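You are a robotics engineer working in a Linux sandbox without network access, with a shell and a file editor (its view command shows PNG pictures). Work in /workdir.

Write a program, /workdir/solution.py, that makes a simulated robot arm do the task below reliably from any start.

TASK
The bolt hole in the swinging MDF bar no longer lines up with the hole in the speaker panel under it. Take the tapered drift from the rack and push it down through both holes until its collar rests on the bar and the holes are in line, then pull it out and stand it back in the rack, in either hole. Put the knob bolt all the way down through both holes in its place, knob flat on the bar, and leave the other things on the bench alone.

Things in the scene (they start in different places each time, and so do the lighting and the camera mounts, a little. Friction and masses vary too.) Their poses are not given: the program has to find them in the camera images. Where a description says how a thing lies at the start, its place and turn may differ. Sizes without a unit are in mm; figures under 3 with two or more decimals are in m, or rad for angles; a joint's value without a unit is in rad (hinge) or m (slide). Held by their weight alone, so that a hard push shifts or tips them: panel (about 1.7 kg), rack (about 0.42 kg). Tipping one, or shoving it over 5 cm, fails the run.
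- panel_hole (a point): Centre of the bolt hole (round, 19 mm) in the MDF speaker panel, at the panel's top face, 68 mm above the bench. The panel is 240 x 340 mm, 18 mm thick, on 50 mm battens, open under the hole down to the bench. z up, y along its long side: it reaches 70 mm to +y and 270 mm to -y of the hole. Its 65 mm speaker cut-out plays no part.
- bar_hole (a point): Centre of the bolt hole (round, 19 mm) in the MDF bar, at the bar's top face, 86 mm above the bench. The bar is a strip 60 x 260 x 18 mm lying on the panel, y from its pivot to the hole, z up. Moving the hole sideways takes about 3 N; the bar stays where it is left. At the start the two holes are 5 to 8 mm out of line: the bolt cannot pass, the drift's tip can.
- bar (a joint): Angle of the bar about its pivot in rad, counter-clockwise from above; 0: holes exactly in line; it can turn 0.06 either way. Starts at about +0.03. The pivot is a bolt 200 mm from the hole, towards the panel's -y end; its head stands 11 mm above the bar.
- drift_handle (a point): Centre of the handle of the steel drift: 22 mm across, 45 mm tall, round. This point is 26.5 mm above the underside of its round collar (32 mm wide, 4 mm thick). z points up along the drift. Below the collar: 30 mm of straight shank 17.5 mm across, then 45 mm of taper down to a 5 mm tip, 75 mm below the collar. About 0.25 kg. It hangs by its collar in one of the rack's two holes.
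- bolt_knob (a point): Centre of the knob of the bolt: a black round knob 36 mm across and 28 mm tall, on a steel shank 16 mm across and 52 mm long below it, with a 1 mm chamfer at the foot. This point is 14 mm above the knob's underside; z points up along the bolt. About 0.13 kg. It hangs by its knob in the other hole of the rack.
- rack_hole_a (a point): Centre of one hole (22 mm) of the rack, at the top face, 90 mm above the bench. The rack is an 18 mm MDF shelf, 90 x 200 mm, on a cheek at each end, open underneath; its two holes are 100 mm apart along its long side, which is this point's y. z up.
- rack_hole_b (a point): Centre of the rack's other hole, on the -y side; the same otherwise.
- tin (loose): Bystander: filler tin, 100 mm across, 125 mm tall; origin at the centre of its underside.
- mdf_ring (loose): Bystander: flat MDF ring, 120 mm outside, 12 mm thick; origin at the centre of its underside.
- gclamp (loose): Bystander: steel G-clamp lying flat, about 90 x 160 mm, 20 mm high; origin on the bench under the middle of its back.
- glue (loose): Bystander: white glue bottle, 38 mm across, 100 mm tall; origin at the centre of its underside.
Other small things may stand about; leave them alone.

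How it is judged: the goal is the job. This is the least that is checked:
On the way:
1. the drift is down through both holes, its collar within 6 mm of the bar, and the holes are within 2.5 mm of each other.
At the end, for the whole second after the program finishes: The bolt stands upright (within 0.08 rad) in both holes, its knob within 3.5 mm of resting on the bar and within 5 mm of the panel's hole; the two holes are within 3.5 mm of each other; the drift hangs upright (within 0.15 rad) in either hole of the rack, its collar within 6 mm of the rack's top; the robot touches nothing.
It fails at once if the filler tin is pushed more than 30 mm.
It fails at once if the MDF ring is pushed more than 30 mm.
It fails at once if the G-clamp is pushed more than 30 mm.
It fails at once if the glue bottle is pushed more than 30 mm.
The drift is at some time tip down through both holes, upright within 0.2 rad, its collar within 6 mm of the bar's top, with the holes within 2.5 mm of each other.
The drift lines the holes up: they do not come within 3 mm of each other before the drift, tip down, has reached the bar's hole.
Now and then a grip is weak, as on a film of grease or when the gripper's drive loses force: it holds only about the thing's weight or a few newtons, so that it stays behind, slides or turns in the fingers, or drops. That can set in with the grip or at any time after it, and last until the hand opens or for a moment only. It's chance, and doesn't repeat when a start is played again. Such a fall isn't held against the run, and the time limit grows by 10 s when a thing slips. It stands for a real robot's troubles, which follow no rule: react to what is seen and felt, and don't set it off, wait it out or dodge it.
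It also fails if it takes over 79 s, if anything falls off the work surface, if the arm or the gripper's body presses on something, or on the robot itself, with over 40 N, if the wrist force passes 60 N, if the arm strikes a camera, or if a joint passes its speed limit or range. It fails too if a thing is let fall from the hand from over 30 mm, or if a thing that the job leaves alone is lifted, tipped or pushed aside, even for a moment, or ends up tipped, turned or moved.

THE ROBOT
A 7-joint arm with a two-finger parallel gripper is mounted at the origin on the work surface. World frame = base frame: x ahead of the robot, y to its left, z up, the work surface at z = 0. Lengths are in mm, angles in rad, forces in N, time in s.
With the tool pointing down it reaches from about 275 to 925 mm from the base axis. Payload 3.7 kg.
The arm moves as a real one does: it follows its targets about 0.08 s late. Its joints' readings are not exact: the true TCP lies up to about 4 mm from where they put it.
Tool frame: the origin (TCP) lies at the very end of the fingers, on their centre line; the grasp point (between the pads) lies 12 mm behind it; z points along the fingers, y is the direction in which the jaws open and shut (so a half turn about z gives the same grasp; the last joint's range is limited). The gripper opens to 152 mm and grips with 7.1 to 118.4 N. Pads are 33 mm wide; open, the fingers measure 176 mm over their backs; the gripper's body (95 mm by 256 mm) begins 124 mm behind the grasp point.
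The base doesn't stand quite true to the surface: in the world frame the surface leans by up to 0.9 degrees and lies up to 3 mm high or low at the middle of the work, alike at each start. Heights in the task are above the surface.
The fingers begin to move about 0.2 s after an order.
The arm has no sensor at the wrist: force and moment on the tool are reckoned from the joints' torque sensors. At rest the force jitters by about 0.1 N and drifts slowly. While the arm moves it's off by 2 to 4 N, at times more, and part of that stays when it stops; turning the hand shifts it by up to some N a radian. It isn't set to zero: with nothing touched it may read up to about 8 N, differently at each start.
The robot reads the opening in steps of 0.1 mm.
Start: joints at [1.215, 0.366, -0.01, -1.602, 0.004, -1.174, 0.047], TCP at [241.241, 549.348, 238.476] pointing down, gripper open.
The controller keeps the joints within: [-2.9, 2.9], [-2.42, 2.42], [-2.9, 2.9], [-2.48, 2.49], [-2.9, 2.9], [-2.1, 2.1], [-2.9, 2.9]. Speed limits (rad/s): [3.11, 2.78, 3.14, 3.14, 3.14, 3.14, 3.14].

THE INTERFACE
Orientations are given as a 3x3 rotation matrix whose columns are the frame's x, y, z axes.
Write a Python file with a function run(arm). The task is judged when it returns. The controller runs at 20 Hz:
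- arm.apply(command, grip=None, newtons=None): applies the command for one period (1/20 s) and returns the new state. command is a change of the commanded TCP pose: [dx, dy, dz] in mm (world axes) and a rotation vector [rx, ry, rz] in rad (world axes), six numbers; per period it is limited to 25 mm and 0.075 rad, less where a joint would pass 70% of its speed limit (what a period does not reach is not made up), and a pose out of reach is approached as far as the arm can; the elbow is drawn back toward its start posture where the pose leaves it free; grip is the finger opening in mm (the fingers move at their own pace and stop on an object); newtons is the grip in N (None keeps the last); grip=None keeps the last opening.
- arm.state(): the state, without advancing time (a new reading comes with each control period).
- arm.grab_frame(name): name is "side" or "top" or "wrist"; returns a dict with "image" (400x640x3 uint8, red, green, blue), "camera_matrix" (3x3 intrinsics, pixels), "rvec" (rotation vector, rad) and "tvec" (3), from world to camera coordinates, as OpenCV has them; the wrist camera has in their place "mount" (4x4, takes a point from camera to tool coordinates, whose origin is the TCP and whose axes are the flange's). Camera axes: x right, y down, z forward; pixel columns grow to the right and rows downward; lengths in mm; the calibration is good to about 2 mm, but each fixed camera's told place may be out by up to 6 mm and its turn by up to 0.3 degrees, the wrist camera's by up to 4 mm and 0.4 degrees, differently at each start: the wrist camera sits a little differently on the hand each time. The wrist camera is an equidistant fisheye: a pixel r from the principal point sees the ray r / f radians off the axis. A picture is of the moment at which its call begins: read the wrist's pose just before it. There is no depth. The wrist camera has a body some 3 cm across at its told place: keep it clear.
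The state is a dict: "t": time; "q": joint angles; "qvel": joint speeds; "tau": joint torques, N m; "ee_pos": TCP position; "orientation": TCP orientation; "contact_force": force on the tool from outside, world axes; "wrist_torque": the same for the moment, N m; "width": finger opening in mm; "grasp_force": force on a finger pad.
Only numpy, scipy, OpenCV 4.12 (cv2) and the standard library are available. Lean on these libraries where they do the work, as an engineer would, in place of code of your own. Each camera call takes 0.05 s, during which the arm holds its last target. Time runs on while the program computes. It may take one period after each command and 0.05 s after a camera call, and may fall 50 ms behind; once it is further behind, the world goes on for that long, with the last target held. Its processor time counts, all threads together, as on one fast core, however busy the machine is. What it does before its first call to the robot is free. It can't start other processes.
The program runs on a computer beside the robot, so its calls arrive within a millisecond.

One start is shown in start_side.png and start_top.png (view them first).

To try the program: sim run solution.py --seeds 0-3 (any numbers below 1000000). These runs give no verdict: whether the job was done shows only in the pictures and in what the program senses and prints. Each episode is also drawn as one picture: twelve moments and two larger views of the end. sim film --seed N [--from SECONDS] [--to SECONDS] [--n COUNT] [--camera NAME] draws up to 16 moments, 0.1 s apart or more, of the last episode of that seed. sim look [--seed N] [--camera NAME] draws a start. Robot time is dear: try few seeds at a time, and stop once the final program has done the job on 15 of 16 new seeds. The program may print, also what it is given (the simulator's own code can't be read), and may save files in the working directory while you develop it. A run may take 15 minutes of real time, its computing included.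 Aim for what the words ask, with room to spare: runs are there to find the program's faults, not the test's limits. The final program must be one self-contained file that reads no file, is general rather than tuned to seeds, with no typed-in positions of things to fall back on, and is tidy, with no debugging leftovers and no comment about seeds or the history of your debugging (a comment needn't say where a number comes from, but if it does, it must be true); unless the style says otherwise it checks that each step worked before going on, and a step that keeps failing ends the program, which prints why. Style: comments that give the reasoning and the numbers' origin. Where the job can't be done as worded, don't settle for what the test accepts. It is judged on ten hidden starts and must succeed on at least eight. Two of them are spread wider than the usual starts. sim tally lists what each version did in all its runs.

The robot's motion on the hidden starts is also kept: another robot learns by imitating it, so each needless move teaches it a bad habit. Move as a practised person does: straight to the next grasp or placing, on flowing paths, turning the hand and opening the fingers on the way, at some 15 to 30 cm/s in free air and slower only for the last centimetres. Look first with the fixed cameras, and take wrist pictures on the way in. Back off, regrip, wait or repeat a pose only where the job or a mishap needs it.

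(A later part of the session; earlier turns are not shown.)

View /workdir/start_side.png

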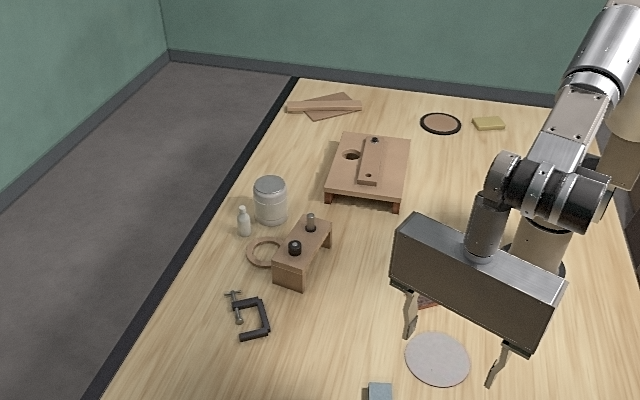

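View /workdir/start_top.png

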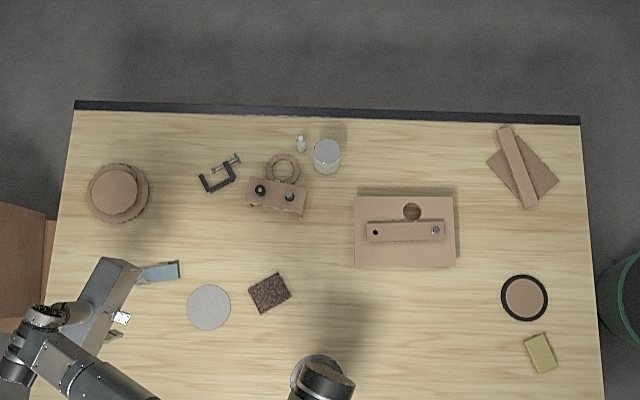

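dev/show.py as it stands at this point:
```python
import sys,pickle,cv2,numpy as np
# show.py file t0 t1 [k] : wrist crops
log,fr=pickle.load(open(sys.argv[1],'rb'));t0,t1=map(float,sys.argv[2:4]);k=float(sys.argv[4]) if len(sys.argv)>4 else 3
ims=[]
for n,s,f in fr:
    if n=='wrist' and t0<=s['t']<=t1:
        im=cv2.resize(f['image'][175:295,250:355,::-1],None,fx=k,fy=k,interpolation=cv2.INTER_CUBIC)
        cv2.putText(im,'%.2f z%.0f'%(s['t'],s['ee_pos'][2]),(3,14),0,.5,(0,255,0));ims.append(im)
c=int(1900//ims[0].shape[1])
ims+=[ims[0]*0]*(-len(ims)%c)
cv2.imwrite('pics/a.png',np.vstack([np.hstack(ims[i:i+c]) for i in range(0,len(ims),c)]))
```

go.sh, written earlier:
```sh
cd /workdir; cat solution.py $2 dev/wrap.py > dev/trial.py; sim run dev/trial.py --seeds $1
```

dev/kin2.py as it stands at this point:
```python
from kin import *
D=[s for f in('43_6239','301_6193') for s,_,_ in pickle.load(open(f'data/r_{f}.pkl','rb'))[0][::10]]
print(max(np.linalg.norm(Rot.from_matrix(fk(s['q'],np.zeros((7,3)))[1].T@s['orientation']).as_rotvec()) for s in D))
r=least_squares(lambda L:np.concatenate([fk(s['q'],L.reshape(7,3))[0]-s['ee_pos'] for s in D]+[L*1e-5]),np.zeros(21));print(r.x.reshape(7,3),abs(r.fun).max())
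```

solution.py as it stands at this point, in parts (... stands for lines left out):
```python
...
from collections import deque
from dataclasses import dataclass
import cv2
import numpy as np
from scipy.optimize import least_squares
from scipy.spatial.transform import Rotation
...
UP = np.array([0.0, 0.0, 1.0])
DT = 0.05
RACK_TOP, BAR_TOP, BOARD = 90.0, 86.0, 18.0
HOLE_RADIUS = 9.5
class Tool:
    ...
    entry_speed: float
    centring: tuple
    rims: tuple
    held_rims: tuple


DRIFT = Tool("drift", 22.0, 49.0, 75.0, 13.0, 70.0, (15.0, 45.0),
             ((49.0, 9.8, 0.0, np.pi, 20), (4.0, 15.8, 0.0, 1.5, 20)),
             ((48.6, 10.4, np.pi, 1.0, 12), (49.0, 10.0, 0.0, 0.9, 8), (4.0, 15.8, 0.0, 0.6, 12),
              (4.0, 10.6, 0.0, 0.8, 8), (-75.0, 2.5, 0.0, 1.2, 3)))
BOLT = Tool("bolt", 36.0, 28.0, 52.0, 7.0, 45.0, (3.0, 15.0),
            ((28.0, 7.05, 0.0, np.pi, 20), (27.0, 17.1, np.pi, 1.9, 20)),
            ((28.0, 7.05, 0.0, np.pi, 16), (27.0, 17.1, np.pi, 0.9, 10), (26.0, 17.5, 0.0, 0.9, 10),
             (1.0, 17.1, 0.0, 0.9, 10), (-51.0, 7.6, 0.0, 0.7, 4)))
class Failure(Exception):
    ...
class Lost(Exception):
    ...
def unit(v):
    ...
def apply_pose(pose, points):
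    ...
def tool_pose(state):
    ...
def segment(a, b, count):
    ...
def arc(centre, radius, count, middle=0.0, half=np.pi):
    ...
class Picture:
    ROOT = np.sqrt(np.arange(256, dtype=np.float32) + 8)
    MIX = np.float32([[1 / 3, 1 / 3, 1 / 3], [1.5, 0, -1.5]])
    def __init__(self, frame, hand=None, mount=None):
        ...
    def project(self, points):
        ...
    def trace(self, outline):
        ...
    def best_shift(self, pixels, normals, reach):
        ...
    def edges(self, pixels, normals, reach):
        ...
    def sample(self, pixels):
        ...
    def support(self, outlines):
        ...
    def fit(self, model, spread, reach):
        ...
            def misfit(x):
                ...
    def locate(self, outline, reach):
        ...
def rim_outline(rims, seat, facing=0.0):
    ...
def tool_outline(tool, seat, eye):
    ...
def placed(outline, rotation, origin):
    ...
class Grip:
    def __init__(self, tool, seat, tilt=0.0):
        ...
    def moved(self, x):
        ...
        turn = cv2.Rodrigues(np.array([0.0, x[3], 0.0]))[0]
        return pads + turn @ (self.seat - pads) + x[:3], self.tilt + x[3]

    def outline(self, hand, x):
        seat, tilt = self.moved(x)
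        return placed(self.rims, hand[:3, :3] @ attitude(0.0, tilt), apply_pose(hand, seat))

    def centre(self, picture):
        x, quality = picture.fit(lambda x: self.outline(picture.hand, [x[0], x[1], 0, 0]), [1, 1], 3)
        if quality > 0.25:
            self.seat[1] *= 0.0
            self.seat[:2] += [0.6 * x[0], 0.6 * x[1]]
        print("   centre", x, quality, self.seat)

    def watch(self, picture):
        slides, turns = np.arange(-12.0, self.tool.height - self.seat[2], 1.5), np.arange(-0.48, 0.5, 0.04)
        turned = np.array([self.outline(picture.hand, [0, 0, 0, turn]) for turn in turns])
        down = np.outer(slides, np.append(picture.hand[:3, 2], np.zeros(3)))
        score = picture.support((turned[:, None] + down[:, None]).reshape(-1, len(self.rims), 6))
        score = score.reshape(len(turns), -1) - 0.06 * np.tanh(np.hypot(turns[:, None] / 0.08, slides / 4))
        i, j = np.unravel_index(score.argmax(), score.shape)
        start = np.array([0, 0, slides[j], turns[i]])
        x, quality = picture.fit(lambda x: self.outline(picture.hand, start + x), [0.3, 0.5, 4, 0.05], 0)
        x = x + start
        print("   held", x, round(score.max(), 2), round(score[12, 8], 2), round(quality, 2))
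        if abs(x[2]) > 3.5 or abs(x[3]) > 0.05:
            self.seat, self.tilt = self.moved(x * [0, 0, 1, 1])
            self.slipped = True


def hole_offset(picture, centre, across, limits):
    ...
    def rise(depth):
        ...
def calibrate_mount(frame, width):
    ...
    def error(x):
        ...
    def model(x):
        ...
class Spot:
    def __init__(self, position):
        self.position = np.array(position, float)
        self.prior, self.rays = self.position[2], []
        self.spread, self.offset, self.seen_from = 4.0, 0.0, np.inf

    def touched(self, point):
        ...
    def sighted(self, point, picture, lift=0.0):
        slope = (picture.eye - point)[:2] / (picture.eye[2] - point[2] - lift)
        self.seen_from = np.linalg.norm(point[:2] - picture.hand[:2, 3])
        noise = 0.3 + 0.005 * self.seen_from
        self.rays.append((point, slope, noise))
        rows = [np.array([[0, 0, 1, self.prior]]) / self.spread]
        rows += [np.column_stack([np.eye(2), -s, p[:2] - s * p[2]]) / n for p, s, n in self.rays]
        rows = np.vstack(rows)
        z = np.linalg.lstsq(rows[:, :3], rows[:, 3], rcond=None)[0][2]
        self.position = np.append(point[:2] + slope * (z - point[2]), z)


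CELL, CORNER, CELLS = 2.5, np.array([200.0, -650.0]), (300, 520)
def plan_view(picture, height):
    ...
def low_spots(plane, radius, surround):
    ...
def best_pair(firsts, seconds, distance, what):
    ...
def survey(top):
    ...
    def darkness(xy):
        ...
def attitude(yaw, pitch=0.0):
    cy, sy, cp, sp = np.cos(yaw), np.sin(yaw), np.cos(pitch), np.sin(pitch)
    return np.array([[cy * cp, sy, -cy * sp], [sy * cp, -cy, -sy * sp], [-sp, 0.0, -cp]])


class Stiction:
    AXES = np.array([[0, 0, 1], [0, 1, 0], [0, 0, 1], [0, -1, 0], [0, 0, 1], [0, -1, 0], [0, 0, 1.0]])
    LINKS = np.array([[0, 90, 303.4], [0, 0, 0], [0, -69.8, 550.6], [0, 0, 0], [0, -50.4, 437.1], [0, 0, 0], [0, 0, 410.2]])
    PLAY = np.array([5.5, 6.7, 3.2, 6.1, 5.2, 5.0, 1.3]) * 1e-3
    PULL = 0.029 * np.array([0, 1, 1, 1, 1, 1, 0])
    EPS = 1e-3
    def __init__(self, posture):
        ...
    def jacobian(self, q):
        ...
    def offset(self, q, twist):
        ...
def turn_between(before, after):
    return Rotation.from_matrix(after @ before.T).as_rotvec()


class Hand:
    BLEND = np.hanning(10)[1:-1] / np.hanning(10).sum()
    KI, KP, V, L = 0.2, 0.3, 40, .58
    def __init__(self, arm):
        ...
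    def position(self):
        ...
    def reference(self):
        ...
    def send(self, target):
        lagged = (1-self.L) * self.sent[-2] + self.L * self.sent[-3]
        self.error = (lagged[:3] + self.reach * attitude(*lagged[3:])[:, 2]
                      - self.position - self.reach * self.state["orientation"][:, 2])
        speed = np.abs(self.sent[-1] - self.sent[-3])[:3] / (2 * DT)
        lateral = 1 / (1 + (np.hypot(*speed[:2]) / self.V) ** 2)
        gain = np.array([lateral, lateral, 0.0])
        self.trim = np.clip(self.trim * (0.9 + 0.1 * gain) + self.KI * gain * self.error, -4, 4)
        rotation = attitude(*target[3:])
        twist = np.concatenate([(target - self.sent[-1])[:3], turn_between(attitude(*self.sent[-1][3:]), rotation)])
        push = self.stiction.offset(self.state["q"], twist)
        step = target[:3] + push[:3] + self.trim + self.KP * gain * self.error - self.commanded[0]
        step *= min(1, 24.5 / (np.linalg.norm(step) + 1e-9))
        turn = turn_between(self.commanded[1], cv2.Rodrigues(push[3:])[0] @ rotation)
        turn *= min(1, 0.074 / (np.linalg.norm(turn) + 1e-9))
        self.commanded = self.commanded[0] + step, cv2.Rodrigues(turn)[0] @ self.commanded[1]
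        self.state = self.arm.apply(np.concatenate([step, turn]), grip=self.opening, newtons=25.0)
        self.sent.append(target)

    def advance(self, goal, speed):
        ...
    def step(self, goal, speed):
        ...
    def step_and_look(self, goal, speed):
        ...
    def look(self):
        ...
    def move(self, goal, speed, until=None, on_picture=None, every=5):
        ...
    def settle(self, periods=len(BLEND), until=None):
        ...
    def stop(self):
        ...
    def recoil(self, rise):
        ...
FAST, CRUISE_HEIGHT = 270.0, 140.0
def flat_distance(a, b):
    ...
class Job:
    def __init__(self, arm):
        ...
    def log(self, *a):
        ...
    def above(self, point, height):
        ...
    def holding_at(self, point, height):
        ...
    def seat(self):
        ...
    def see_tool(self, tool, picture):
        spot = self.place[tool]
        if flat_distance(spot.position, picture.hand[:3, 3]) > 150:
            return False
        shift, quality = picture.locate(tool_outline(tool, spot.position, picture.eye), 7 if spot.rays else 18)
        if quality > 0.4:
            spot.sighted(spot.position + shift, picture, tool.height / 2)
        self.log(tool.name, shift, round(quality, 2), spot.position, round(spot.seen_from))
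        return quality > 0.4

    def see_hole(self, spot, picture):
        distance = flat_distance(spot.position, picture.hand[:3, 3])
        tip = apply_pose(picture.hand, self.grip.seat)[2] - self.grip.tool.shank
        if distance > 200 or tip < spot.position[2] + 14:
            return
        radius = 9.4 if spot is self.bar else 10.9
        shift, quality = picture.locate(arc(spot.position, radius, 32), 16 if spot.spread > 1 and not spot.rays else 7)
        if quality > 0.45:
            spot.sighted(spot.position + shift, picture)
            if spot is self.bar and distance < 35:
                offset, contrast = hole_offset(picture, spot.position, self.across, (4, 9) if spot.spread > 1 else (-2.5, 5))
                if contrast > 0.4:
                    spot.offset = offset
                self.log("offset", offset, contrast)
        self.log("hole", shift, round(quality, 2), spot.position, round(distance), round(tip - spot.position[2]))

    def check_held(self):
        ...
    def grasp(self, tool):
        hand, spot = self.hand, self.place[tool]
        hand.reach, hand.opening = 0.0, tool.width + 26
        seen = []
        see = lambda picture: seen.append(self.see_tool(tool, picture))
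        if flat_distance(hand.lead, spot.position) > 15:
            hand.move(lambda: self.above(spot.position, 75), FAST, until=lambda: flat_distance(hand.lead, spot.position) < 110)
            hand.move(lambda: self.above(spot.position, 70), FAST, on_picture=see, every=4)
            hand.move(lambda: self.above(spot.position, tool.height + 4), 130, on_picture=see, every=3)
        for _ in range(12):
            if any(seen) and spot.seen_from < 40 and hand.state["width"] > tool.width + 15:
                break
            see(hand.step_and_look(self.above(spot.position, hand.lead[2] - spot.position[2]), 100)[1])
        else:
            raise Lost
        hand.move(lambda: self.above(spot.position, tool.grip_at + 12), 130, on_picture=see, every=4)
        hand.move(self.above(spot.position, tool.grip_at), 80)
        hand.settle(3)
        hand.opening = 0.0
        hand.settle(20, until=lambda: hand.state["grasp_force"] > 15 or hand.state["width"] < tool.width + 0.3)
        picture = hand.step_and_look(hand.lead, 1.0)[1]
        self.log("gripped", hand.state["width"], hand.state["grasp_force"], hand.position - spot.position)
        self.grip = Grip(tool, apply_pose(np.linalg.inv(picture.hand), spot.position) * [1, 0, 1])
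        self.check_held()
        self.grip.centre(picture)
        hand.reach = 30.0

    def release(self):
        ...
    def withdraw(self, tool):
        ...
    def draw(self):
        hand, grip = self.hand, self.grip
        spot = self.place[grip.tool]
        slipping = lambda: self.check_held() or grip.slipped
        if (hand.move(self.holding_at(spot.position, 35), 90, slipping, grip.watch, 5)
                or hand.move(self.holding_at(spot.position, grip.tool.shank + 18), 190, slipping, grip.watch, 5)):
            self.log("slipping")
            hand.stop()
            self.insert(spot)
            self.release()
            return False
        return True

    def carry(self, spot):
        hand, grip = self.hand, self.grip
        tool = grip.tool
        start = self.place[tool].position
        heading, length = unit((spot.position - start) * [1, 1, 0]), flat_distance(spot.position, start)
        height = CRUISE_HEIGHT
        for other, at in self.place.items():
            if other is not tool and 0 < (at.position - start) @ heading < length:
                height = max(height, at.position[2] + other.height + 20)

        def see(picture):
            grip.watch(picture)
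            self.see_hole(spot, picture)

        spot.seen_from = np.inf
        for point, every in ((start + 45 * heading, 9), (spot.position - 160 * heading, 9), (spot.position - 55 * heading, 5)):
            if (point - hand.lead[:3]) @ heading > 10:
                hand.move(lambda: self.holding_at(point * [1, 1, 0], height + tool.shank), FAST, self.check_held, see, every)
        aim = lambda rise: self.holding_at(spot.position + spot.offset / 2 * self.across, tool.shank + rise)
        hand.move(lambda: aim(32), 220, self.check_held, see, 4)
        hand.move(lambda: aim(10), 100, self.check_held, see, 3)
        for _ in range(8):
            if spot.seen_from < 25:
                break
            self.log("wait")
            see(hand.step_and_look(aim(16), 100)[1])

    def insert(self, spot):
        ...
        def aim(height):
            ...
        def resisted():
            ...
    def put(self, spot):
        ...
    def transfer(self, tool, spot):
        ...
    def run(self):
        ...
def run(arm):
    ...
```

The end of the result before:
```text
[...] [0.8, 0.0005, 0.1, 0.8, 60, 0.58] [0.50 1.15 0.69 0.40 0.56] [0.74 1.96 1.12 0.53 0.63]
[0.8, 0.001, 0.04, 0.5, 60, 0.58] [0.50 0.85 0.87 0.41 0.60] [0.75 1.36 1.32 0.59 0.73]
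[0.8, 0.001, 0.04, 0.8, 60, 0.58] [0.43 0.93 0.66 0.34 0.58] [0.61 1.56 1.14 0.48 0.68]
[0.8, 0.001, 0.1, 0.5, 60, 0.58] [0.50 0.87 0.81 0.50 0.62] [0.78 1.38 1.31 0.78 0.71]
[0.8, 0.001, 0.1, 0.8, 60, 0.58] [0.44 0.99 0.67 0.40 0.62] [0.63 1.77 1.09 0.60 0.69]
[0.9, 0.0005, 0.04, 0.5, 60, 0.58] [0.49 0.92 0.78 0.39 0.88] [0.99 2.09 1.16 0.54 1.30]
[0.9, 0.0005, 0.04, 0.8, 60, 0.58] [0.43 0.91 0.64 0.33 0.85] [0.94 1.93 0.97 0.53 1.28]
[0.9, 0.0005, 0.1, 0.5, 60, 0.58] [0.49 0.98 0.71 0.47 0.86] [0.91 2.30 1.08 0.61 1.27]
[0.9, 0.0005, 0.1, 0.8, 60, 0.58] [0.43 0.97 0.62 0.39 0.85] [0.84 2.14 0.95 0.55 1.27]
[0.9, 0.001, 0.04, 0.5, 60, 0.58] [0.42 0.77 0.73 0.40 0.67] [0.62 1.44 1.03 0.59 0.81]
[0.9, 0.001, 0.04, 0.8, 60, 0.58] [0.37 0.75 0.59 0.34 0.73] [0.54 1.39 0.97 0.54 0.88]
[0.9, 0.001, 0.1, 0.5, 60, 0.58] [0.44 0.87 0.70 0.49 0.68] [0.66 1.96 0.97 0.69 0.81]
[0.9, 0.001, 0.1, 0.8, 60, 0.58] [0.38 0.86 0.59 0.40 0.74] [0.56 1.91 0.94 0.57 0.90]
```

```bash
cd /workdir; python3 - <<'E'
s=open('solution.py').read()
def rep(a,b):
    global s
    assert a in s,a
    s=s.replace(a,b)
rep('KI, KP, V, L = 0.2, 0.3, 40, .58','KI, KP, V, L = 0.05, 0.6, 60, .58')
rep('1.3]) * 1e-3','1.3]) * 0.88e-3')
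rep('self.trim * (0.9 + 0.1 * gain) + self.KI','self.trim + self.KI')
rep('self.error, -4, 4)','self.error, -1.5, 1.5)')
rep('noise = 0.3 + 0.005 *','noise = 0.5 + 0.003 *')
rep('self.seen_from = 4.0, 0.0','self.seen_from = 2.5, 0.0')
rep('7 if spot.rays else 18)','7 if spot.rays else 26)')
rep('picture.hand[:3, 3]) > 150','picture.hand[:3, 3]) > 190')
rep('spot.position) < 110)','spot.position) < 130)')
rep('''        shift, quality = picture.locate(arc(spot.position, radius, 32), 16 if spot.spread > 1 and not spot.rays else 7)
''','''        rim = arc(spot.position, radius, 32)
        rim = rim[~self.grip.hides(picture, rim[:, :3])]
        if len(rim) < 16:
            return
        shift, quality = picture.locate(rim, 22 if spot.spread > 1 and not spot.rays else 7)
''')
rep('''    def centre(self, picture):''','''    def hides(self, picture, points):
        fingers = [[17.0, side * (self.tool.width / 2 + y), z] for side in (-1, 1) for y, z in ((12, 0), (25, -50))]
        corners = np.vstack([apply_pose(picture.hand, np.array(fingers)), self.outline(picture.hand, np.zeros(4))[:, :3]])
        hull = cv2.convexHull(picture.project(corners).astype(np.float32))
        return np.array([cv2.pointPolygonTest(hull, tuple(p), True) > -2 for p in picture.project(points)])

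    def centre(self, picture):''')
rep("if spot is self.bar and distance < 35:","if spot is self.bar and distance < 45 and not self.grip.hides(picture, [spot.position])[0] and len(rim) > 22:")
rep("if spot.seen_from < 25:","if spot.seen_from < 50:")
rep('''        if (hand.move(self.holding_at(spot.position, 35), 90, slipping, grip.watch, 5)
                or hand.move(self.holding_at(spot.position, grip.tool.shank + 18), 190, slipping, grip.watch, 5)):''','''        start = hand.lead
        lifted = lambda height: start + [0, 0, height, 0, 0]
        if (hand.move(lifted(35), 100, slipping, grip.watch, 6)
                or hand.move(lifted(grip.tool.shank + 18), 190, slipping, grip.watch, 6)):''')
open('solution.py','w').write(s)
E
bash dev/go.sh 4-11 > out.txt; grep -E "^seed|peaks|slipp|LOST|wait|Stopped|stopped|gripped|offset|pkl|Error" out.txt
```

```text
seed 4: ran (21.95 s)
  peaks (forces smoothed over 0.04 s; joint_speed as a share of its limit): {'wrist_N': 23.1, 'joint_speed': 0.24}
    2.95 gripped 21.46 25.00044286251068 [ 0.26  0.43 13.77]
    5.90 offset 7.599999999999987 1.5951191
    7.90 stopped True [ 0.27  0.04 -1.78] [-2.72  4.34 19.92]
    10.85 wait
    10.95 wait
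    11.05 wait
    11.15 wait
    11.25 wait
    11.35 wait
    11.45 wait
    13.50 stopped True [ 0.09 -0.03 -0.37] [-2.25 -0.57 16.16]
    15.65 gripped 35.496 24.992058277130127 [-0.59  1.49  6.97]
    18.05 offset 0.6000000000000028 1.5516627
    19.75 stopped True [ 0.12 -0.1   1.78] [-2.61  2.74 18.14]
    /workdir/data/r_329_6214.pkl
seed 5: ran (20.26 s, 0.11 s of it while the program computed)
  peaks (forces smoothed over 0.04 s; joint_speed as a share of its limit): {'wrist_N': 24.02, 'joint_speed': 0.21}
    3.10 gripped 21.46 24.998092353343964 [ 0.17  0.25 13.56]
    5.55 offset 6.299999999999992 2.3924198
    7.55 stopped True [ 0.32  0.14 -0.32] [-6.93  2.45 22.77]
    12.00 stopped True [ 0.12 -0.17 -0.86] [-3.96 -0.23 26.55]
    14.15 gripped 35.496 24.996414184570312 [-0.23  1.38  6.83]
    17.95 stopped True [0.26 0.1  0.96] [-0.76  5.2  16.72]
    /workdir/data/r_455_6134.pkl
seed 6: ran (20.6 s)
  peaks (forces smoothed over 0.04 s; joint_speed as a share of its limit): {'wrist_N': 21.63, 'joint_speed': 0.2}
    2.55 gripped 21.46 24.99860644340515 [ 0.25  0.11 13.57]
    5.45 offset 7.7999999999999865 2.514
    7.40 stopped True [ 0.25 -0.03 -1.22] [-3.77  0.91 11.77]
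    12.15 stopped True [ 0.1  -0.1  -0.94] [-4.47 -2.62 25.93]
    14.30 gripped 35.496 24.993536174297333 [0.06 0.09 6.94]
    18.40 stopped True [0.17 0.08 1.22] [-5.5   4.35 16.  ]
    /workdir/data/r_253_6283.pkl
seed 7: ran (20.42 s, 0.07 s of it while the program computed)
  peaks (forces smoothed over 0.04 s; joint_speed as a share of its limit): {'wrist_N': 17.7, 'joint_speed': 0.21}
    2.70 gripped 21.46 25.00181794166565 [ 0.13  0.08 13.58]
    5.10 offset 6.999999999999989 1.757386
    7.15 stopped True [ 0.24 -0.09 -1.22] [-2.93  4.16 12.78]
    9.70 wait
    9.80 wait
    9.90 wait
    10.00 wait
    10.10 wait
    10.20 wait
    10.30 wait
    12.05 stopped True [ 0.08 -0.15  3.79] [ 1.05 -1.57 13.7 ]
    14.35 gripped 35.496 24.997480809688568 [-0.3   0.76  6.78]
    16.25 offset 0.900000000000003 1.4887669
    18.15 stopped True [0.12 0.03 0.6 ] [-4.07  3.42 20.54]
    /workdir/data/r_393_6192.pkl
seed 8: stopped at 12.95 s: the program stopped with an error, or used up its computing time (12.95 s)
  peaks (forces smoothed over 0.04 s; joint_speed as a share of its limit): {'wrist_N': 19.43, 'joint_speed': 0.2}
    OverflowError: cannot convert float infinity to integer
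    2.85 gripped 21.46 24.994297921657562 [ 0.05  0.29 13.5 ]
    7.60 stopped True [0.41 0.34 0.2 ] [-1.61  7.48 18.39]
    12.30 stopped True [ 0.06 -0.05 -0.55] [-2.05 -1.47  9.49]
    /workdir/data/r_270_6234.pkl
seed 9: ran (21.25 s, 0.05 s of it while the program computed)
  peaks (forces smoothed over 0.04 s; joint_speed as a share of its limit): {'wrist_N': 26.72, 'joint_speed': 0.2}
    3.00 gripped 21.46 25.00096946954727 [-0.01  0.3  13.48]
    5.30 wait
    7.40 stopped True [ 0.31  0.25 -1.2 ] [-6.8  -1.21 25.81]
    11.55 stopped True [-0.11 -0.23 -2.11] [-5.68 -2.97 16.17]
    13.70 gripped 35.496 24.992967545986176 [ 0.78 -0.9   7.14]
    16.25 wait
    16.35 wait
    16.45 wait
    16.55 wait
    16.65 wait
    16.75 wait
    16.85 wait
    16.95 wait
    19.00 stopped True [ 0.1   0.12 -0.34] [-1.79  2.15 20.4 ]
    /workdir/data/r_244_6320.pkl
seed 10: ran (20.95 s)
  peaks (forces smoothed over 0.04 s; joint_speed as a share of its limit): {'wrist_N': 22.0, 'joint_speed': 0.21}
    3.35 gripped 21.46 25.000154972076416 [ 0.21  0.24 13.61]
    5.75 offset 7.199999999999989 2.1625957
    7.70 stopped True [ 0.43 -0.15 -0.99] [-4.23  4.64 20.12]
    11.95 stopped True [ 0.06 -0.16 -1.12] [-3.79 -2.   18.  ]
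    14.10 gripped 35.496 24.99610662460327 [-0.3  -0.18  7.02]
    16.60 offset 1.2000000000000033 1.5007174
    18.75 stopped True [ 0.09  0.07 -3.16] [-1.81  1.83 17.92]
    /workdir/data/r_263_6036.pkl
seed 11: stopped at 13.15 s: the program stopped with an error, or used up its computing time (13.15 s)
  peaks (forces smoothed over 0.04 s; joint_speed as a share of its limit): {'wrist_N': 30.74, 'joint_speed': 0.24}
    OverflowError: cannot convert float infinity to integer
    3.40 gripped 21.46 24.9885293841362 [ 0.08  0.45 13.71]
    5.70 offset 6.79999999999999 2.0248516
    7.40 stopped True [0.72 0.94 1.15] [-2.76  9.02 24.93]
    9.70 wait
    9.80 wait
    9.90 wait
    10.00 wait
    10.10 wait
    10.20 wait
    10.30 wait
    10.40 wait
    12.50 stopped True [ 0.07 -0.09 -0.88] [-4.35  1.66 32.89]
    /workdir/data/r_134_6176.pkl
seed 4 drawn, picture: /workdir/pics/film_27_4.png
seed 5 drawn, picture: /workdir/pics/film_27_5.png
seed 6 drawn, picture: /workdir/pics/film_27_6.png
seed 7 drawn, picture: /workdir/pics/film_27_7.png
seed 8 drawn, picture: /workdir/pics/film_27_8.png
seed 9 drawn, picture: /workdir/pics/film_27_9.png
seed 10 drawn, picture: /workdir/pics/film_27_10.png
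seed 11 drawn, picture: /workdir/pics/film_27_11.png
```

```bash
cd /workdir; grep -E "^seed|hole|bolt|drift|stopped" out.txt | cut -c1-100 | awk '/^seed/{p=($2~/^(4|7|8|9|11):/)} p'; grep held out.txt | tr -d '[]' | awk '{if($4>2.3||$4<-2.3||$5>.03||$5<-.03||$6-$7>.03)print}'; python3 dev/show.py data/r_134_6176.pkl 8.5 13.2 2.2
```

View /workdir/pics/a.png

```text
seed 4: ran (21.95 s)
    1.00 drift [5.48 4.3  0.  ] 0.6 [441.73 348.81  90.  ] 167
    1.30 drift [ 0.72 -0.07  0.  ] 0.68 [442.45 348.65  89.66] 109
    1.60 drift [ 0.38 -0.05  0.  ] 0.65 [442.76 348.57  89.13] 51
    1.85 drift [0.47 0.16 0.  ] 0.62 [443.16 348.76  88.81] 7
    2.15 drift [ 0.04 -0.1   0.  ] 0.6 [443.15 348.68  88.63] 1
    5.35 hole [8.72 1.18 0.  ] 0.83 [ 476.22 -126.32   86.  ] 120 56
    5.65 hole [ 0.26 -0.55  0.  ] 0.8 [ 476.41 -126.89   85.54] 51 54
    5.90 hole [ 0.27 -0.02  0.  ] 0.84 [ 476.61 -126.89   85.19] 9 38
    7.90 stopped True [ 0.27  0.04 -1.78] [-2.72  4.34 19.92]
    10.30 hole [0.9 1.1 0. ] 0.56 [444.16 349.57  89.19] 120 54
    10.60 hole [0.69 0.09 0.  ] 0.34 [444.16 349.57  89.19] 52 52
    10.85 hole [-0.47  0.86  0.  ] 0.26 [444.16 349.57  89.19] 11 37
    10.95 hole [-0.81 -0.84  0.  ] 0.38 [444.16 349.57  89.19] 1 27
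    11.05 hole [ 0.03 -0.7   0.  ] 0.4 [444.16 349.57  89.19] 2 18
    11.35 hole [-0.6  -1.53  0.  ] 0.32 [444.16 349.57  89.19] 0 15
    11.45 hole [-0.3  -0.14  0.  ] 0.31 [444.16 349.57  89.19] 2 16
    11.55 hole [ 0.05 -1.11  0.  ] 0.5 [444.17 348.48  88.99] 1 16
    13.50 stopped True [ 0.09 -0.03 -0.37] [-2.25 -0.57 16.16]
    14.15 bolt [4.58 3.5  0.  ] 0.69 [464.58 251.    90.  ] 99
    14.45 bolt [0.45 0.04 0.  ] 0.72 [465.04 251.05  90.04] 61
    14.70 bolt [0.47 0.11 0.  ] 0.72 [465.52 251.15  90.08] 6
    17.50 hole [-2.21  0.16  0.  ] 0.82 [ 482.   -128.71   83.41] 144 60
    17.80 hole [ 0.37 -0.21  0.  ] 0.77 [ 482.37 -128.93   83.39] 69 58
    18.05 hole [0.51 0.3  0.  ] 0.7 [ 482.89 -128.63   83.42] 19 43
    19.75 stopped True [ 0.12 -0.1   1.78] [-2.61  2.74 18.14]
    20.65 bolt [0.84 0.92 0.  ] 0.73 [ 484.42 -127.96   85.2 ] 1
seed 7: ran (20.42 s, 0.07 s of it while the program computed)
    1.05 drift [5.69 4.74 0.  ] 0.49 [496.42 321.98  90.  ] 178
    1.35 drift [0.82 0.2  0.  ] 0.47 [497.24 322.12  89.71] 103
    1.60 drift [0.3  0.27 0.  ] 0.52 [497.52 322.38  89.59] 40
    1.90 drift [0.42 0.1  0.  ] 0.6 [497.85 322.51  89.3 ] 3
    4.55 hole [0.46 3.11 0.  ] 0.68 [605.46 -36.89  86.  ] 173 56
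    4.85 hole [ 0.59 -0.83  0.  ] 0.77 [605.96 -37.82  85.35] 90 56
    5.10 hole [-0.01  0.21  0.  ] 0.7 [605.93 -37.61  85.22] 34 49
    7.15 stopped True [ 0.24 -0.09 -1.22] [-2.93  4.16 12.78]
    9.10 hole [1.13 0.54 0.  ] 0.72 [499.03 322.98  89.45] 144 53
    9.80 hole [ 0.16 -0.66  0.  ] 0.36 [499.03 322.98  89.45] 2 29
    9.90 hole [ 0.29 -0.03  0.  ] 0.4 [499.03 322.98  89.45] 1 20
    10.00 hole [ 0.29 -0.19  0.  ] 0.44 [499.03 322.98  89.45] 2 14
    10.30 hole [ 0.42 -0.36  0.  ] 0.45 [499.03 322.98  89.45] 0 16
    10.40 hole [ 0.38 -0.81  0.  ] 0.51 [499.36 322.19  89.2 ] 1 16
    12.05 stopped True [ 0.08 -0.15  3.79] [ 1.05 -1.57 13.7 ]
    12.85 bolt [7.65 4.02 0.  ] 0.75 [515.15 224.02  90.  ] 99
    13.15 bolt [ 0.32 -0.05  0.  ] 0.76 [515.46 223.97  89.97] 63
    13.40 bolt [ 0.48 -0.04  0.  ] 0.72 [515.89 223.94  89.76] 7
    15.65 hole [-1.56  0.16  0.  ] 0.67 [611.5  -38.77  83.99] 184 60
    15.95 hole [ 0.46 -0.35  0.  ] 0.65 [611.96 -39.13  83.97] 106 59
    16.25 hole [-0.29  0.45  0.  ] 0.77 [611.68 -38.68  84.02] 35 51
    18.15 stopped True [0.12 0.03 0.6 ] [-4.07  3.42 20.54]
    19.05 bolt [0.6  0.27 0.  ] 0.7 [613.28 -38.54  84.63] 0
seed 8: stopped at 12.95 s: the program stopped with an error, or used up its computing time (12.95 
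    1.20 drift [0.44 5.85 0.  ] 0.66 [588.16 385.23  90.  ] 168
    1.50 drift [0.74 0.45 0.  ] 0.58 [588.91 385.62  89.66] 89
    1.75 drift [-0.01  0.62  0.  ] 0.49 [588.95 386.26  89.92] 25
    2.05 drift [-0.34  0.44  0.  ] 0.47 [588.8  386.71  90.56] 3
    5.25 hole [1.92 1.28 0.  ] 0.79 [464.42 -63.72  86.  ] 120 55
    5.55 hole [ 0.75 -0.1   0.  ] 0.87 [465.19 -63.8   86.09] 49 52
    5.80 hole [ 0.18 -0.14  0.  ] 0.82 [465.34 -63.95  85.95] 8 34
    7.60 stopped True [0.41 0.34 0.2 ] [-1.61  7.48 18.39]
    9.90 hole [0.74 0.01 0.  ] 0.74 [589.58 386.63  90.85] 120 52
    10.20 hole [-0.54  0.04  0.  ] 0.87 [589.06 386.65  90.98] 52 50
    10.45 hole [-0.45  0.27  0.  ] 0.86 [588.64 386.92  91.11] 12 36
    12.30 stopped True [ 0.06 -0.05 -0.55] [-2.05 -1.47  9.49]
seed 9: ran (21.25 s, 0.05 s of it while the program computed)
    1.35 drift [-1.06  6.37  0.  ] 0.65 [522.03 239.43  90.  ] 165
    1.65 drift [ 1.17 -0.47  0.  ] 0.56 [523.17 238.7   89.07] 88
    1.90 drift [0.13 0.45 0.  ] 0.45 [523.27 239.14  88.97] 26
    2.20 drift [-0.78  0.98  0.  ] 0.44 [522.92 240.13  90.41] 4
    4.75 hole [-4.27 -3.95  0.  ] 0.82 [443.23 -43.95  86.  ] 120 55
    5.05 hole [ 1.03 -0.15  0.  ] 0.78 [444.28 -44.08  86.11] 56 52
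    5.40 hole [0.03 0.63 0.  ] 0.72 [444.52 -43.44  87.  ] 4 26
    7.40 stopped True [ 0.31  0.25 -1.2 ] [-6.8  -1.21 25.81]
    8.80 hole [2.95 0.48 0.  ] 0.56 [525.93 240.21  91.22] 196 52
    9.15 hole [-0.52  0.83  0.  ] 0.65 [525.49 240.87  91.87] 107 51
    9.45 hole [-0.76  0.82  0.  ] 0.56 [524.81 241.65  92.28] 37 45
    11.55 stopped True [-0.11 -0.23 -2.11] [-5.68 -2.97 16.17]
    12.20 bolt [-3.82  7.36  0.  ] 0.84 [551.18 337.36  90.  ] 99
    12.50 bolt [0.59 0.66 0.  ] 0.73 [551.65 338.12  89.47] 63
    12.75 bolt [-0.63 -0.52  0.  ] 0.73 [551.15 337.59  89.99] 8
    15.55 hole [-1.1  -0.05  0.  ] 0.72 [450.08 -41.85  85.81] 159 75
    15.85 hole [ 0.35 -0.41  0.  ] 0.71 [450.43 -42.26  85.79] 81 75
    19.00 stopped True [ 0.1   0.12 -0.34] [-1.79  2.15 20.4 ]
    19.90 bolt [0.25 0.14 0.  ] 0.66 [450.78 -42.    85.45] 0
seed 11: stopped at 13.15 s: the program stopped with an error, or used up its computing time (13.15
    1.75 drift [10.68 -3.59  0.  ] 0.44 [466.82  63.31  90.  ] 178
    2.05 drift [ 1.23 -0.01  0.  ] 0.41 [468.01  63.22  89.66] 101
    2.30 drift [1.35 0.31 0.  ] 0.37 [468.01  63.22  89.66] 101
    2.40 drift [0.72 2.08 0.  ] 0.41 [469.19  65.17  91.65] 14
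    5.15 hole [ 9.37 -5.85  0.  ] 0.4 [ 430.  -232.5   86. ] 121 56
    5.45 hole [ 9.64 -5.51  0.  ] 0.52 [ 439.64 -238.01   86.  ] 52 54
    5.70 hole [0.48 0.2  0.  ] 0.55 [ 440.16 -237.83   86.17] 16 37
    7.40 stopped True [0.72 0.94 1.15] [-2.76  9.02 24.93]
    9.15 hole [0.91 0.47 0.  ] 0.46 [470.21  65.35  92.36] 122 51
    9.45 hole [-0.47  1.11  0.  ] 0.43 [470.21  65.35  92.36] 53 50
    9.70 hole [0.17 1.86 0.  ] 0.25 [470.21  65.35  92.36] 13 36
    9.80 hole [-0.98  1.39  0.  ] 0.28 [470.21  65.35  92.36] 3 30
    9.90 hole [-3.04  1.04  0.  ] 0.29 [470.21  65.35  92.36] 1 20
    10.00 hole [-0.05  1.01  0.  ] 0.28 [470.21  65.35  92.36] 2 14
    10.20 hole [-1.65  1.3   0.  ] 0.35 [470.21  65.35  92.36] 1 14
    10.30 hole [-1.58  1.59  0.  ] 0.28 [470.21  65.35  92.36] 1 16
    10.40 hole [-0.75  0.97  0.  ] 0.19 [470.21  65.35  92.36] 1 16
    10.50 hole [-2.55  1.17  0.  ] 0.21 [470.21  65.35  92.36] 1 16
    12.50 stopped True [ 0.07 -0.09 -0.88] [-4.35  1.66 32.89]
       held -0.    0.08 -1.6   0.   0.85 0.82 0.64
       held -0.27 -0.04  0.72 -0.02 0.78 0.73 0.44
       held -0.54  0.23  0.66 -0.04 0.73 0.66 0.47
       held  0.51  0.25 -3.42 -0.02 0.83 0.79 0.57
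       held  0.46  0.08 -3.32 -0.03 0.81 0.76 0.56
       held -0.07 -0.32 -1.6  -0.03 0.78 0.74 0.43
       held  0.58  0.13 -3.65 -0.02 0.82 0.78 0.59
       held -0.06 -0.19  2.9  -0.02 0.77 0.75 0.35
       held -0.04  0.01  3.2  -0.02 0.79 0.76 0.38
       held -0.03 -0.25  3.03 -0.02 0.78 0.75 0.4
       held  0.04 -0.06  3.38 -0.03 0.76 0.75 0.4
       held  0.08 -0.24  2.58 -0.03 0.76 0.75 0.38
       held  0.03 -0.34  2.41 -0.03 0.76 0.75 0.35
       held  0.02 -0.3   2.93 -0.03 0.75 0.75 0.39
       held -0.15 -0.1   3.02 -0.02 0.79 0.65 0.36
       held  0.16  0.   -1.14 -0.04 0.78 0.78 0.56
       held -0.25 -0.01 -0.02  0.05 0.65 0.64 0.5
       held -0.22  0.22 -1.65 -0.   0.87 0.84 0.53
```

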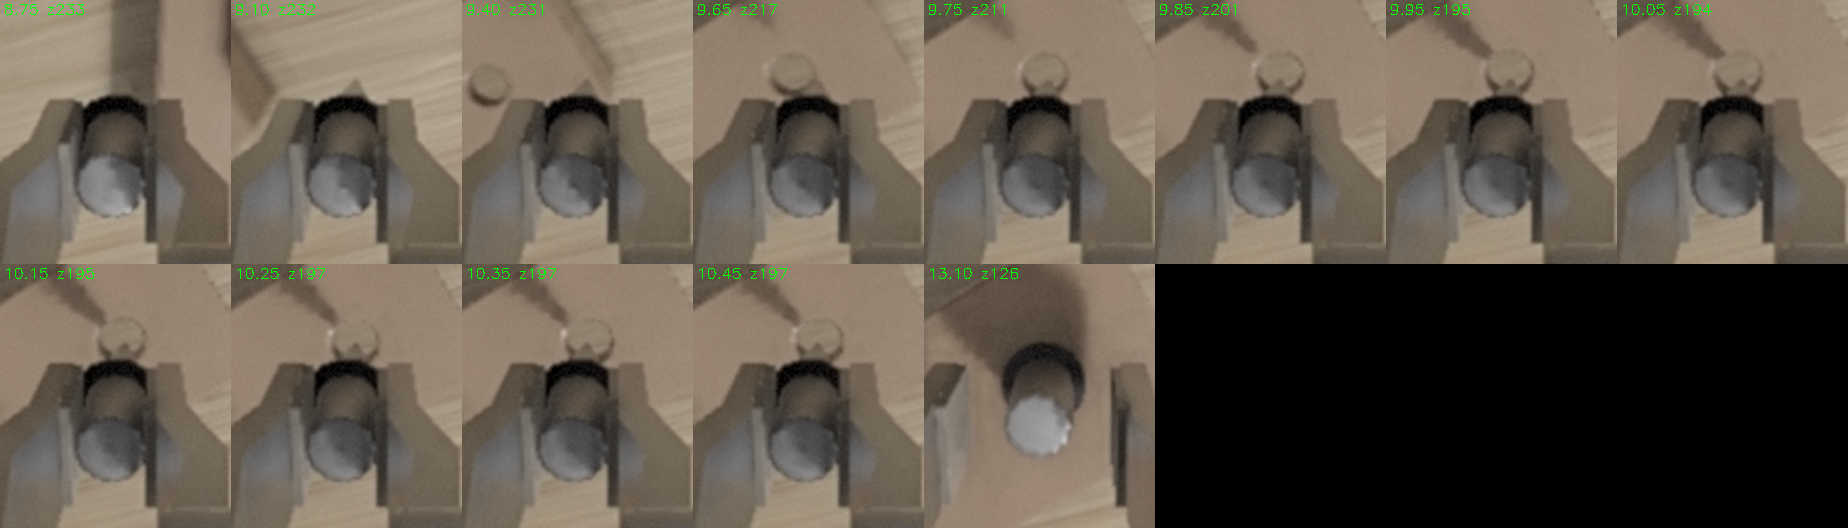

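```bash
cd /workdir; cat > dev/p5.py <<'E'
import sys;sys.path.insert(0,'/workdir')
import solution as S
from solution import *
import pickle,glob,io,contextlib
np.set_printoptions(precision=2,suppress=True,linewidth=200,floatmode='fixed')
R=[]
for f in sorted(glob.glob('data/r_*.pkl')):
    log,fr=pickle.load(open(f,'rb'));W=[(s,f) for n,s,f in fr if n=='wrist']
    with contextlib.redirect_stdout(io.StringIO()):M=calibrate_mount(W[0][1],152.4)
    H=[x for x in W if abs(x[0]['width']-21.46)<.3 and (x[0]['t']>5 or '393_6274' not in f)]
    if H:R.append((f,M,H))
for mix in([[1/3]*3,[1.5,0,-1.5]],[[.05]*3,[3,0,-3]],[[1/3]*3,[4,0,-4]]):
  Picture.MIX=np.float32(mix);out=[]
  for f,M,H in R:
    o=[]
    for s,fm in H:
        p=Picture(fm,np.diag([1,-1,-1,1.]),M);seat=np.array([0,0,-13.6]);row=[]
        for rim in DRIFT.held_rims[:4]:
            a=rim_outline([rim],seat);xs=np.arange(-3,3,.1)
            px,n=p.trace(a+xs[:,None,None]*np.eye(6)[0]);g=np.linalg.norm(p.sample(px+.5*n)-p.sample(px-.5*n),axis=-1).mean(1)
            row.append(xs[g.argmax()])
        o.append(row)
    o=np.array(o);out.append(np.r_[np.median(o,0),o.std(0),o[0]-np.median(o,0)])
  out=np.array(out);print(mix);print(out);print(out.mean(0),out.std(0)[:4])
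E
python3 dev/p5.py
```

```text
[[0.3333333333333333, 0.3333333333333333, 0.3333333333333333], [1.5, 0, -1.5]]
[[-0.50 -1.70 -1.30 -1.10  0.30  0.20  0.15  0.06 -0.20  0.00  0.70 -0.20]
 [-0.40 -0.70 -0.50 -1.40  0.09  0.05  0.06  0.06 -0.10  0.00  0.10  0.00]
 [-0.40 -0.90 -0.40 -0.75  0.25  0.09  0.23  0.08  0.10  0.10  0.30  0.05]
 [-0.40 -1.20 -0.80 -0.70  0.49  0.11  0.33  0.36  0.20  0.10  0.80 -0.80]
 [-0.40 -0.85 -0.80 -0.90  0.32  0.30  0.17  0.12  0.00  0.35  0.40 -0.10]
 [-0.30 -0.70 -0.70  2.90  0.19  0.24  0.97  2.16  0.10  0.00  0.10  0.00]
 [-0.30 -1.00 -0.60 -1.20  0.29  0.10  0.23  0.20  0.00  0.00  0.50 -0.30]
 [ 0.50  0.30 -0.80 -1.20  0.55  0.06  0.25  0.12 -0.30 -0.20  0.60  0.00]
 [ 0.00 -0.60 -1.30 -0.90  0.05  0.09  0.21  0.12  0.20  0.00  0.60  0.00]
 [-0.40 -0.50 -1.10 -0.85  0.14  0.06  0.19  0.18 -0.30  0.00  0.70 -0.45]]
[-0.26 -0.78 -0.83 -0.61  0.27  0.13  0.28  0.35 -0.03  0.04  0.48 -0.18] [0.28 0.49 0.30 1.19]
[[0.05, 0.05, 0.05], [3, 0, -3]]
[[ 0.30 -0.55 -2.80  2.90  0.15  0.19  0.29  0.07 -0.20  0.05  0.80  0.00]
 [ 0.90 -1.30 -2.60  2.90  0.20  0.35  1.01  0.00  0.00  0.60  1.30  0.00]
 [-0.70 -0.20 -1.95  2.90  0.21  0.04  0.33  1.11  0.00  0.00  0.75  0.00]
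 [-0.20 -0.50 -2.40  2.90  0.21  0.09  0.42  0.00 -0.30  0.20  0.90  0.00]
 [ 0.40  0.10 -2.10  2.90  0.20  0.20  0.27  0.00 -0.20  0.00  0.20  0.00]
 [ 1.00 -0.30 -2.10  2.90  0.42  0.03  0.20  0.00 -0.90  0.00  0.00  0.00]
 [ 0.00 -0.20 -2.30  2.90  0.63  0.13  0.30  0.00 -0.70  0.10  0.60  0.00]
 [ 0.20  0.30 -1.60  2.90  0.29  0.05  0.11  0.00 -0.70  0.00  0.00  0.00]
 [ 1.40 -0.70 -2.30  2.90  0.13  0.25  0.18  0.00  0.10  0.00  0.40  0.00]
 [ 1.00 -1.10 -2.60  2.90  0.23  0.21  0.27  0.00 -0.70  0.50  0.60  0.00]]
[ 0.43 -0.44 -2.27  2.90  0.27  0.15  0.34  0.12 -0.36  0.15  0.56  0.00] [0.61 0.47 0.34 0.00]
[[0.3333333333333333, 0.3333333333333333, 0.3333333333333333], [4, 0, -4]]
[[ 0.00 -1.30 -1.30  2.90  0.10  0.19  0.16  1.79  0.10  0.30  0.70 -4.10]
 [-0.40 -0.70 -0.50 -1.40  0.00  0.06  0.06  2.06  0.00  0.00  0.10  0.00]
 [-0.40 -0.80 -0.70 -0.70  0.18  0.15  0.16  1.77  0.00  0.00  0.30  0.00]
 [-0.30 -1.10 -0.80 -0.70  0.05  0.11  0.05  1.85  0.00  0.10  0.00  3.60]
 [ 0.00 -0.50 -0.80 -0.85  0.10  0.20  0.22  1.24  0.00  0.00  0.40 -0.15]
 [-0.20 -0.30 -1.20  2.90  0.06  0.19  0.21  0.00  0.00  0.00  0.50  0.00]
 [-0.40 -0.80 -0.80  2.90  0.22  0.18  0.19  1.14 -0.20  0.00  0.60  0.00]
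 [ 0.20  0.30 -1.00  2.90  0.27  0.05  0.19  0.92 -0.10 -0.10  0.60  0.00]
 [ 0.00 -0.60 -1.30 -0.80  0.09  0.10  0.07  1.86  0.20  0.00  0.00  0.00]
 [-0.30 -0.60 -1.20  2.90  0.07  0.05  0.18  1.80 -0.20  0.00  0.70  0.00]]
[-0.18 -0.64 -0.96  1.01  0.11  0.13  0.15  1.44 -0.02  0.03  0.39 -0.07] [0.20 0.42 0.27 1.90]
```

```bash
cd /workdir; python3 - <<'E'
s=open('solution.py').read()
def rep(a,b):
    global s
    assert a in s,a
    s=s.replace(a,b)
rep('(4.0, 15.8, 0.0, 1.5, 20)','(2.0, 15.8, 0.0, 1.5, 20)')
rep('abs(x[2]) > 3.5 or abs(x[3]) > 0.05','abs(x[2]) > 5.5 or abs(x[3]) > 0.07')
rep('round(spot.seen_from)','spot.seen_from')
open('solution.py','w').write(s)
E
cat > dev/f_drop.py <<'E'

import zlib
def _work(self):
    h=self.hand;k=int(self.bar.position[0]+self.rack[0].position[1]*3)
    tool,frac=PLAN[min(PLAN,key=lambda x:abs(x-self.bar.position[0]))]
    self.grasp(tool);self.draw();a=self.place[tool].position;b=self.bar.position
    h.move(self.holding_at(a*[1,1,0],140+tool.shank),200)
    h.move(self.holding_at(b*[1,1,0],140+tool.shank),270,until=lambda:flat_distance(h.lead,a)>frac*flat_distance(a,b))
    h.opening=tool.width+4;h.move(self.holding_at(b*[1,1,0],140+tool.shank),270,until=lambda:h.state['width']>tool.width+1);h.settle(3);h.stop();h.opening=60
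    g=h.lead+[-40,0,50,0,0];h.move(g,150);h.settle()
    for i in range(5):h.look();h.settle(10)
    h.arm.grab_frame('top');h.arm.grab_frame('side')
    h.move(g+[0,90,-40,0,0],200);h.settle();h.look()
PLAN={547:(DRIFT,.4),587:(DRIFT,.8),495:(BOLT,.4),467:(BOLT,.8)}
Job.run=_work
E
for s in 0-2 4; do bash dev/go.sh $s dev/f_drop.py | grep -E "^seed|peaks|pkl|Error"; done
cat > dev/v5.py <<'E'
import pickle,cv2,numpy as np
rows=[]
for f in('43_6239','301_6193','393_6274','329_6214'):
    log,fr=pickle.load(open(f'data/r_{f}.pkl','rb'));pickle.dump((log,fr),open(f'data/drop_{f}.pkl','wb'))
    W=[f['image'][...,::-1] for n,s,f in fr if n=='wrist']
    rows.append(np.hstack([W[-6][:310],W[-2][:310],W[-1][:310]]))
cv2.imwrite('pics/a.png',np.vstack(rows))
E
python3 dev/v5.py
```

View /workdir/pics/a.png

```text
seed 0: ran (11.29 s, 0.34 s of it while the program computed)
  peaks (forces smoothed over 0.04 s; joint_speed as a share of its limit): {'wrist_N': 4.39, 'joint_speed': 0.16}
    /workdir/data/r_43_6239.pkl
seed 1: ran (11.67 s, 0.23 s of it while the program computed)
  peaks (forces smoothed over 0.04 s; joint_speed as a share of its limit): {'wrist_N': 4.55, 'joint_speed': 0.15}
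    /workdir/data/r_301_6193.pkl
seed 2: ran (11.0 s)
  peaks (forces smoothed over 0.04 s; joint_speed as a share of its limit): {'wrist_N': 4.29, 'joint_speed': 0.16}
    /workdir/data/r_393_6274.pkl
seed 0 drawn, picture: /workdir/pics/film_30_0.png
seed 1 drawn, picture: /workdir/pics/film_30_1.png
seed 2 drawn, picture: /workdir/pics/film_30_2.png
seed 4: ran (11.19 s, 0.09 s of it while the program computed)
  peaks (forces smoothed over 0.04 s; joint_speed as a share of its limit): {'wrist_N': 4.94, 'joint_speed': 0.19}
    /workdir/data/r_329_6214.pkl
seed 4 drawn, picture: /workdir/pics/film_31_4.png
```

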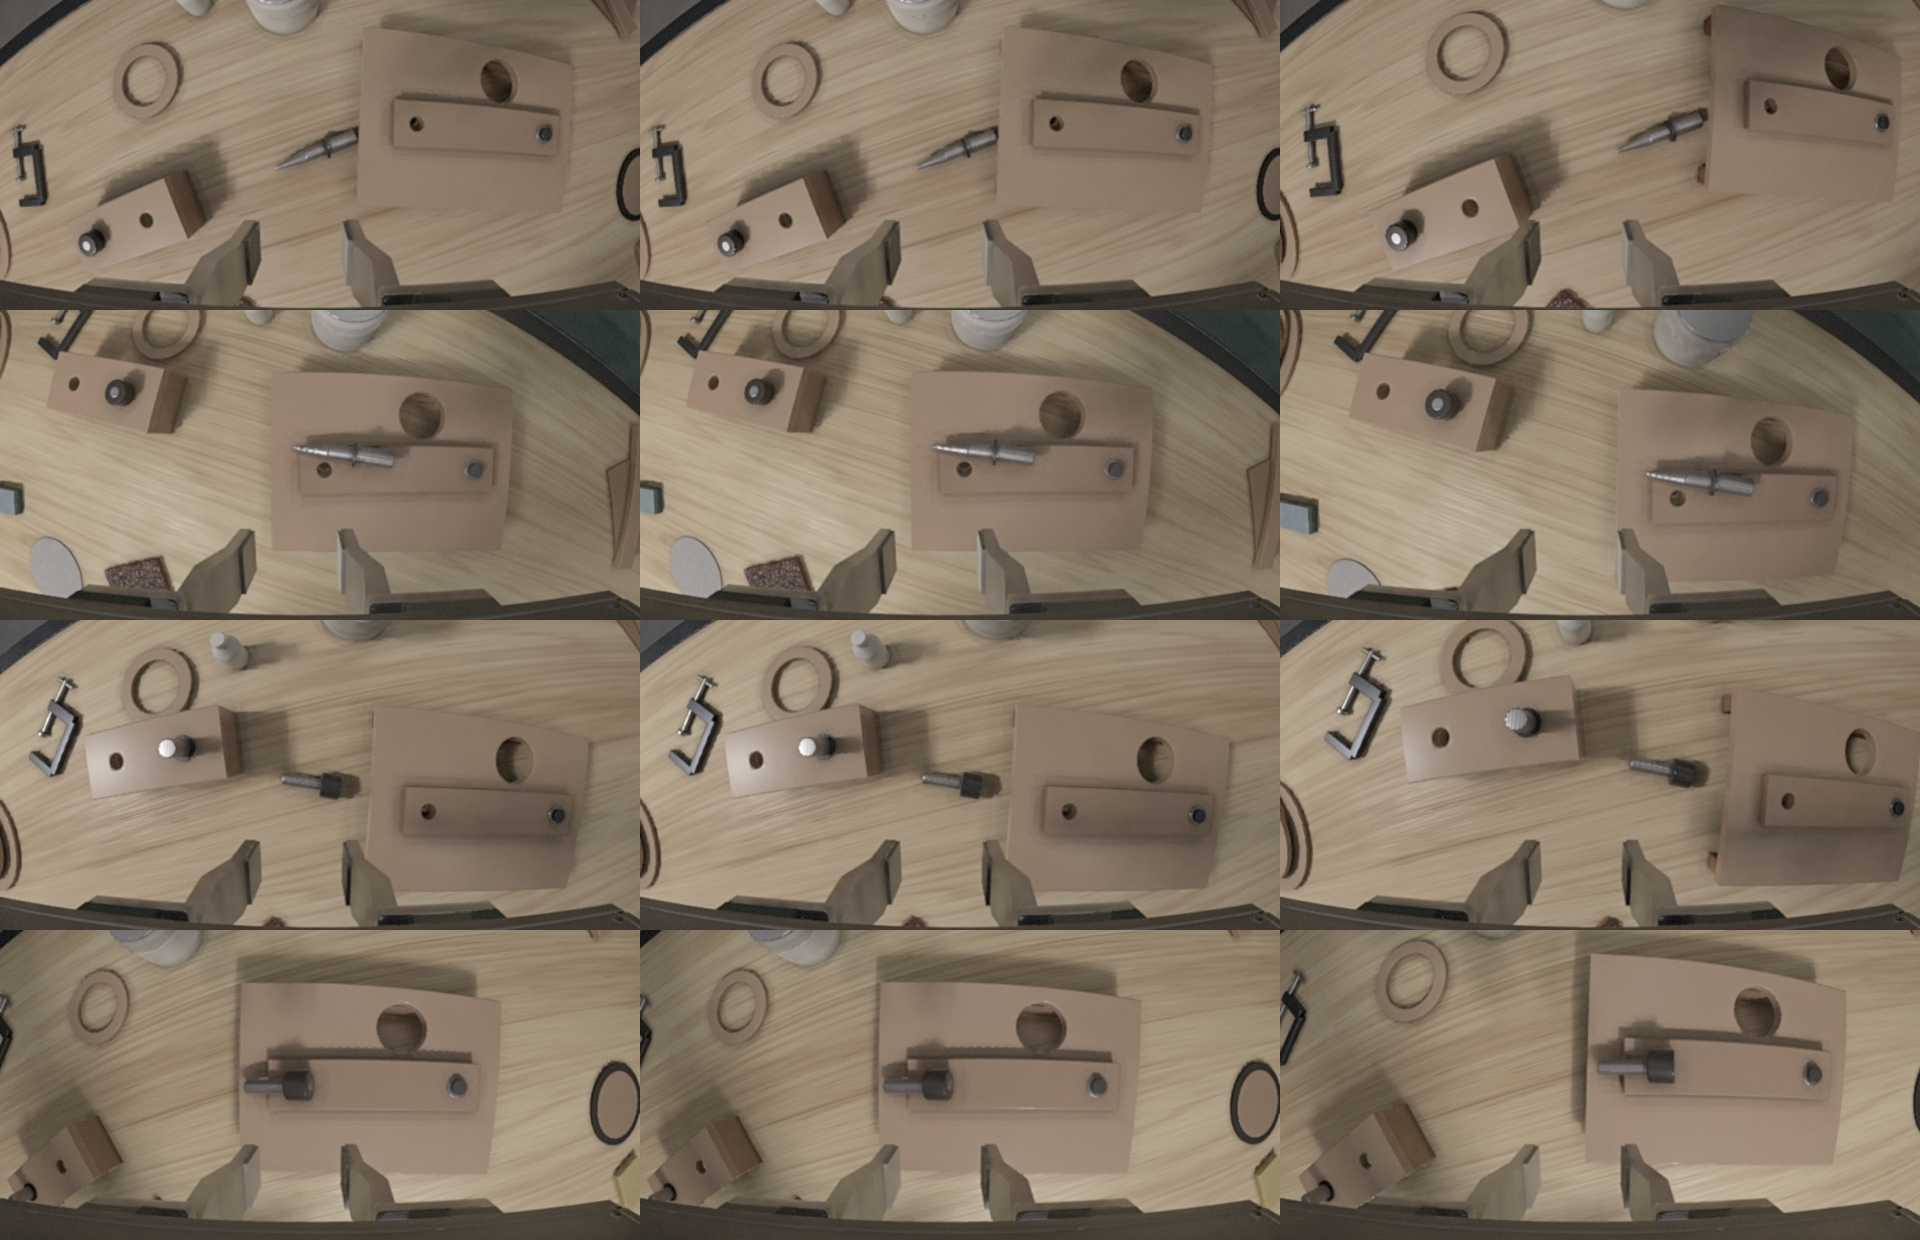

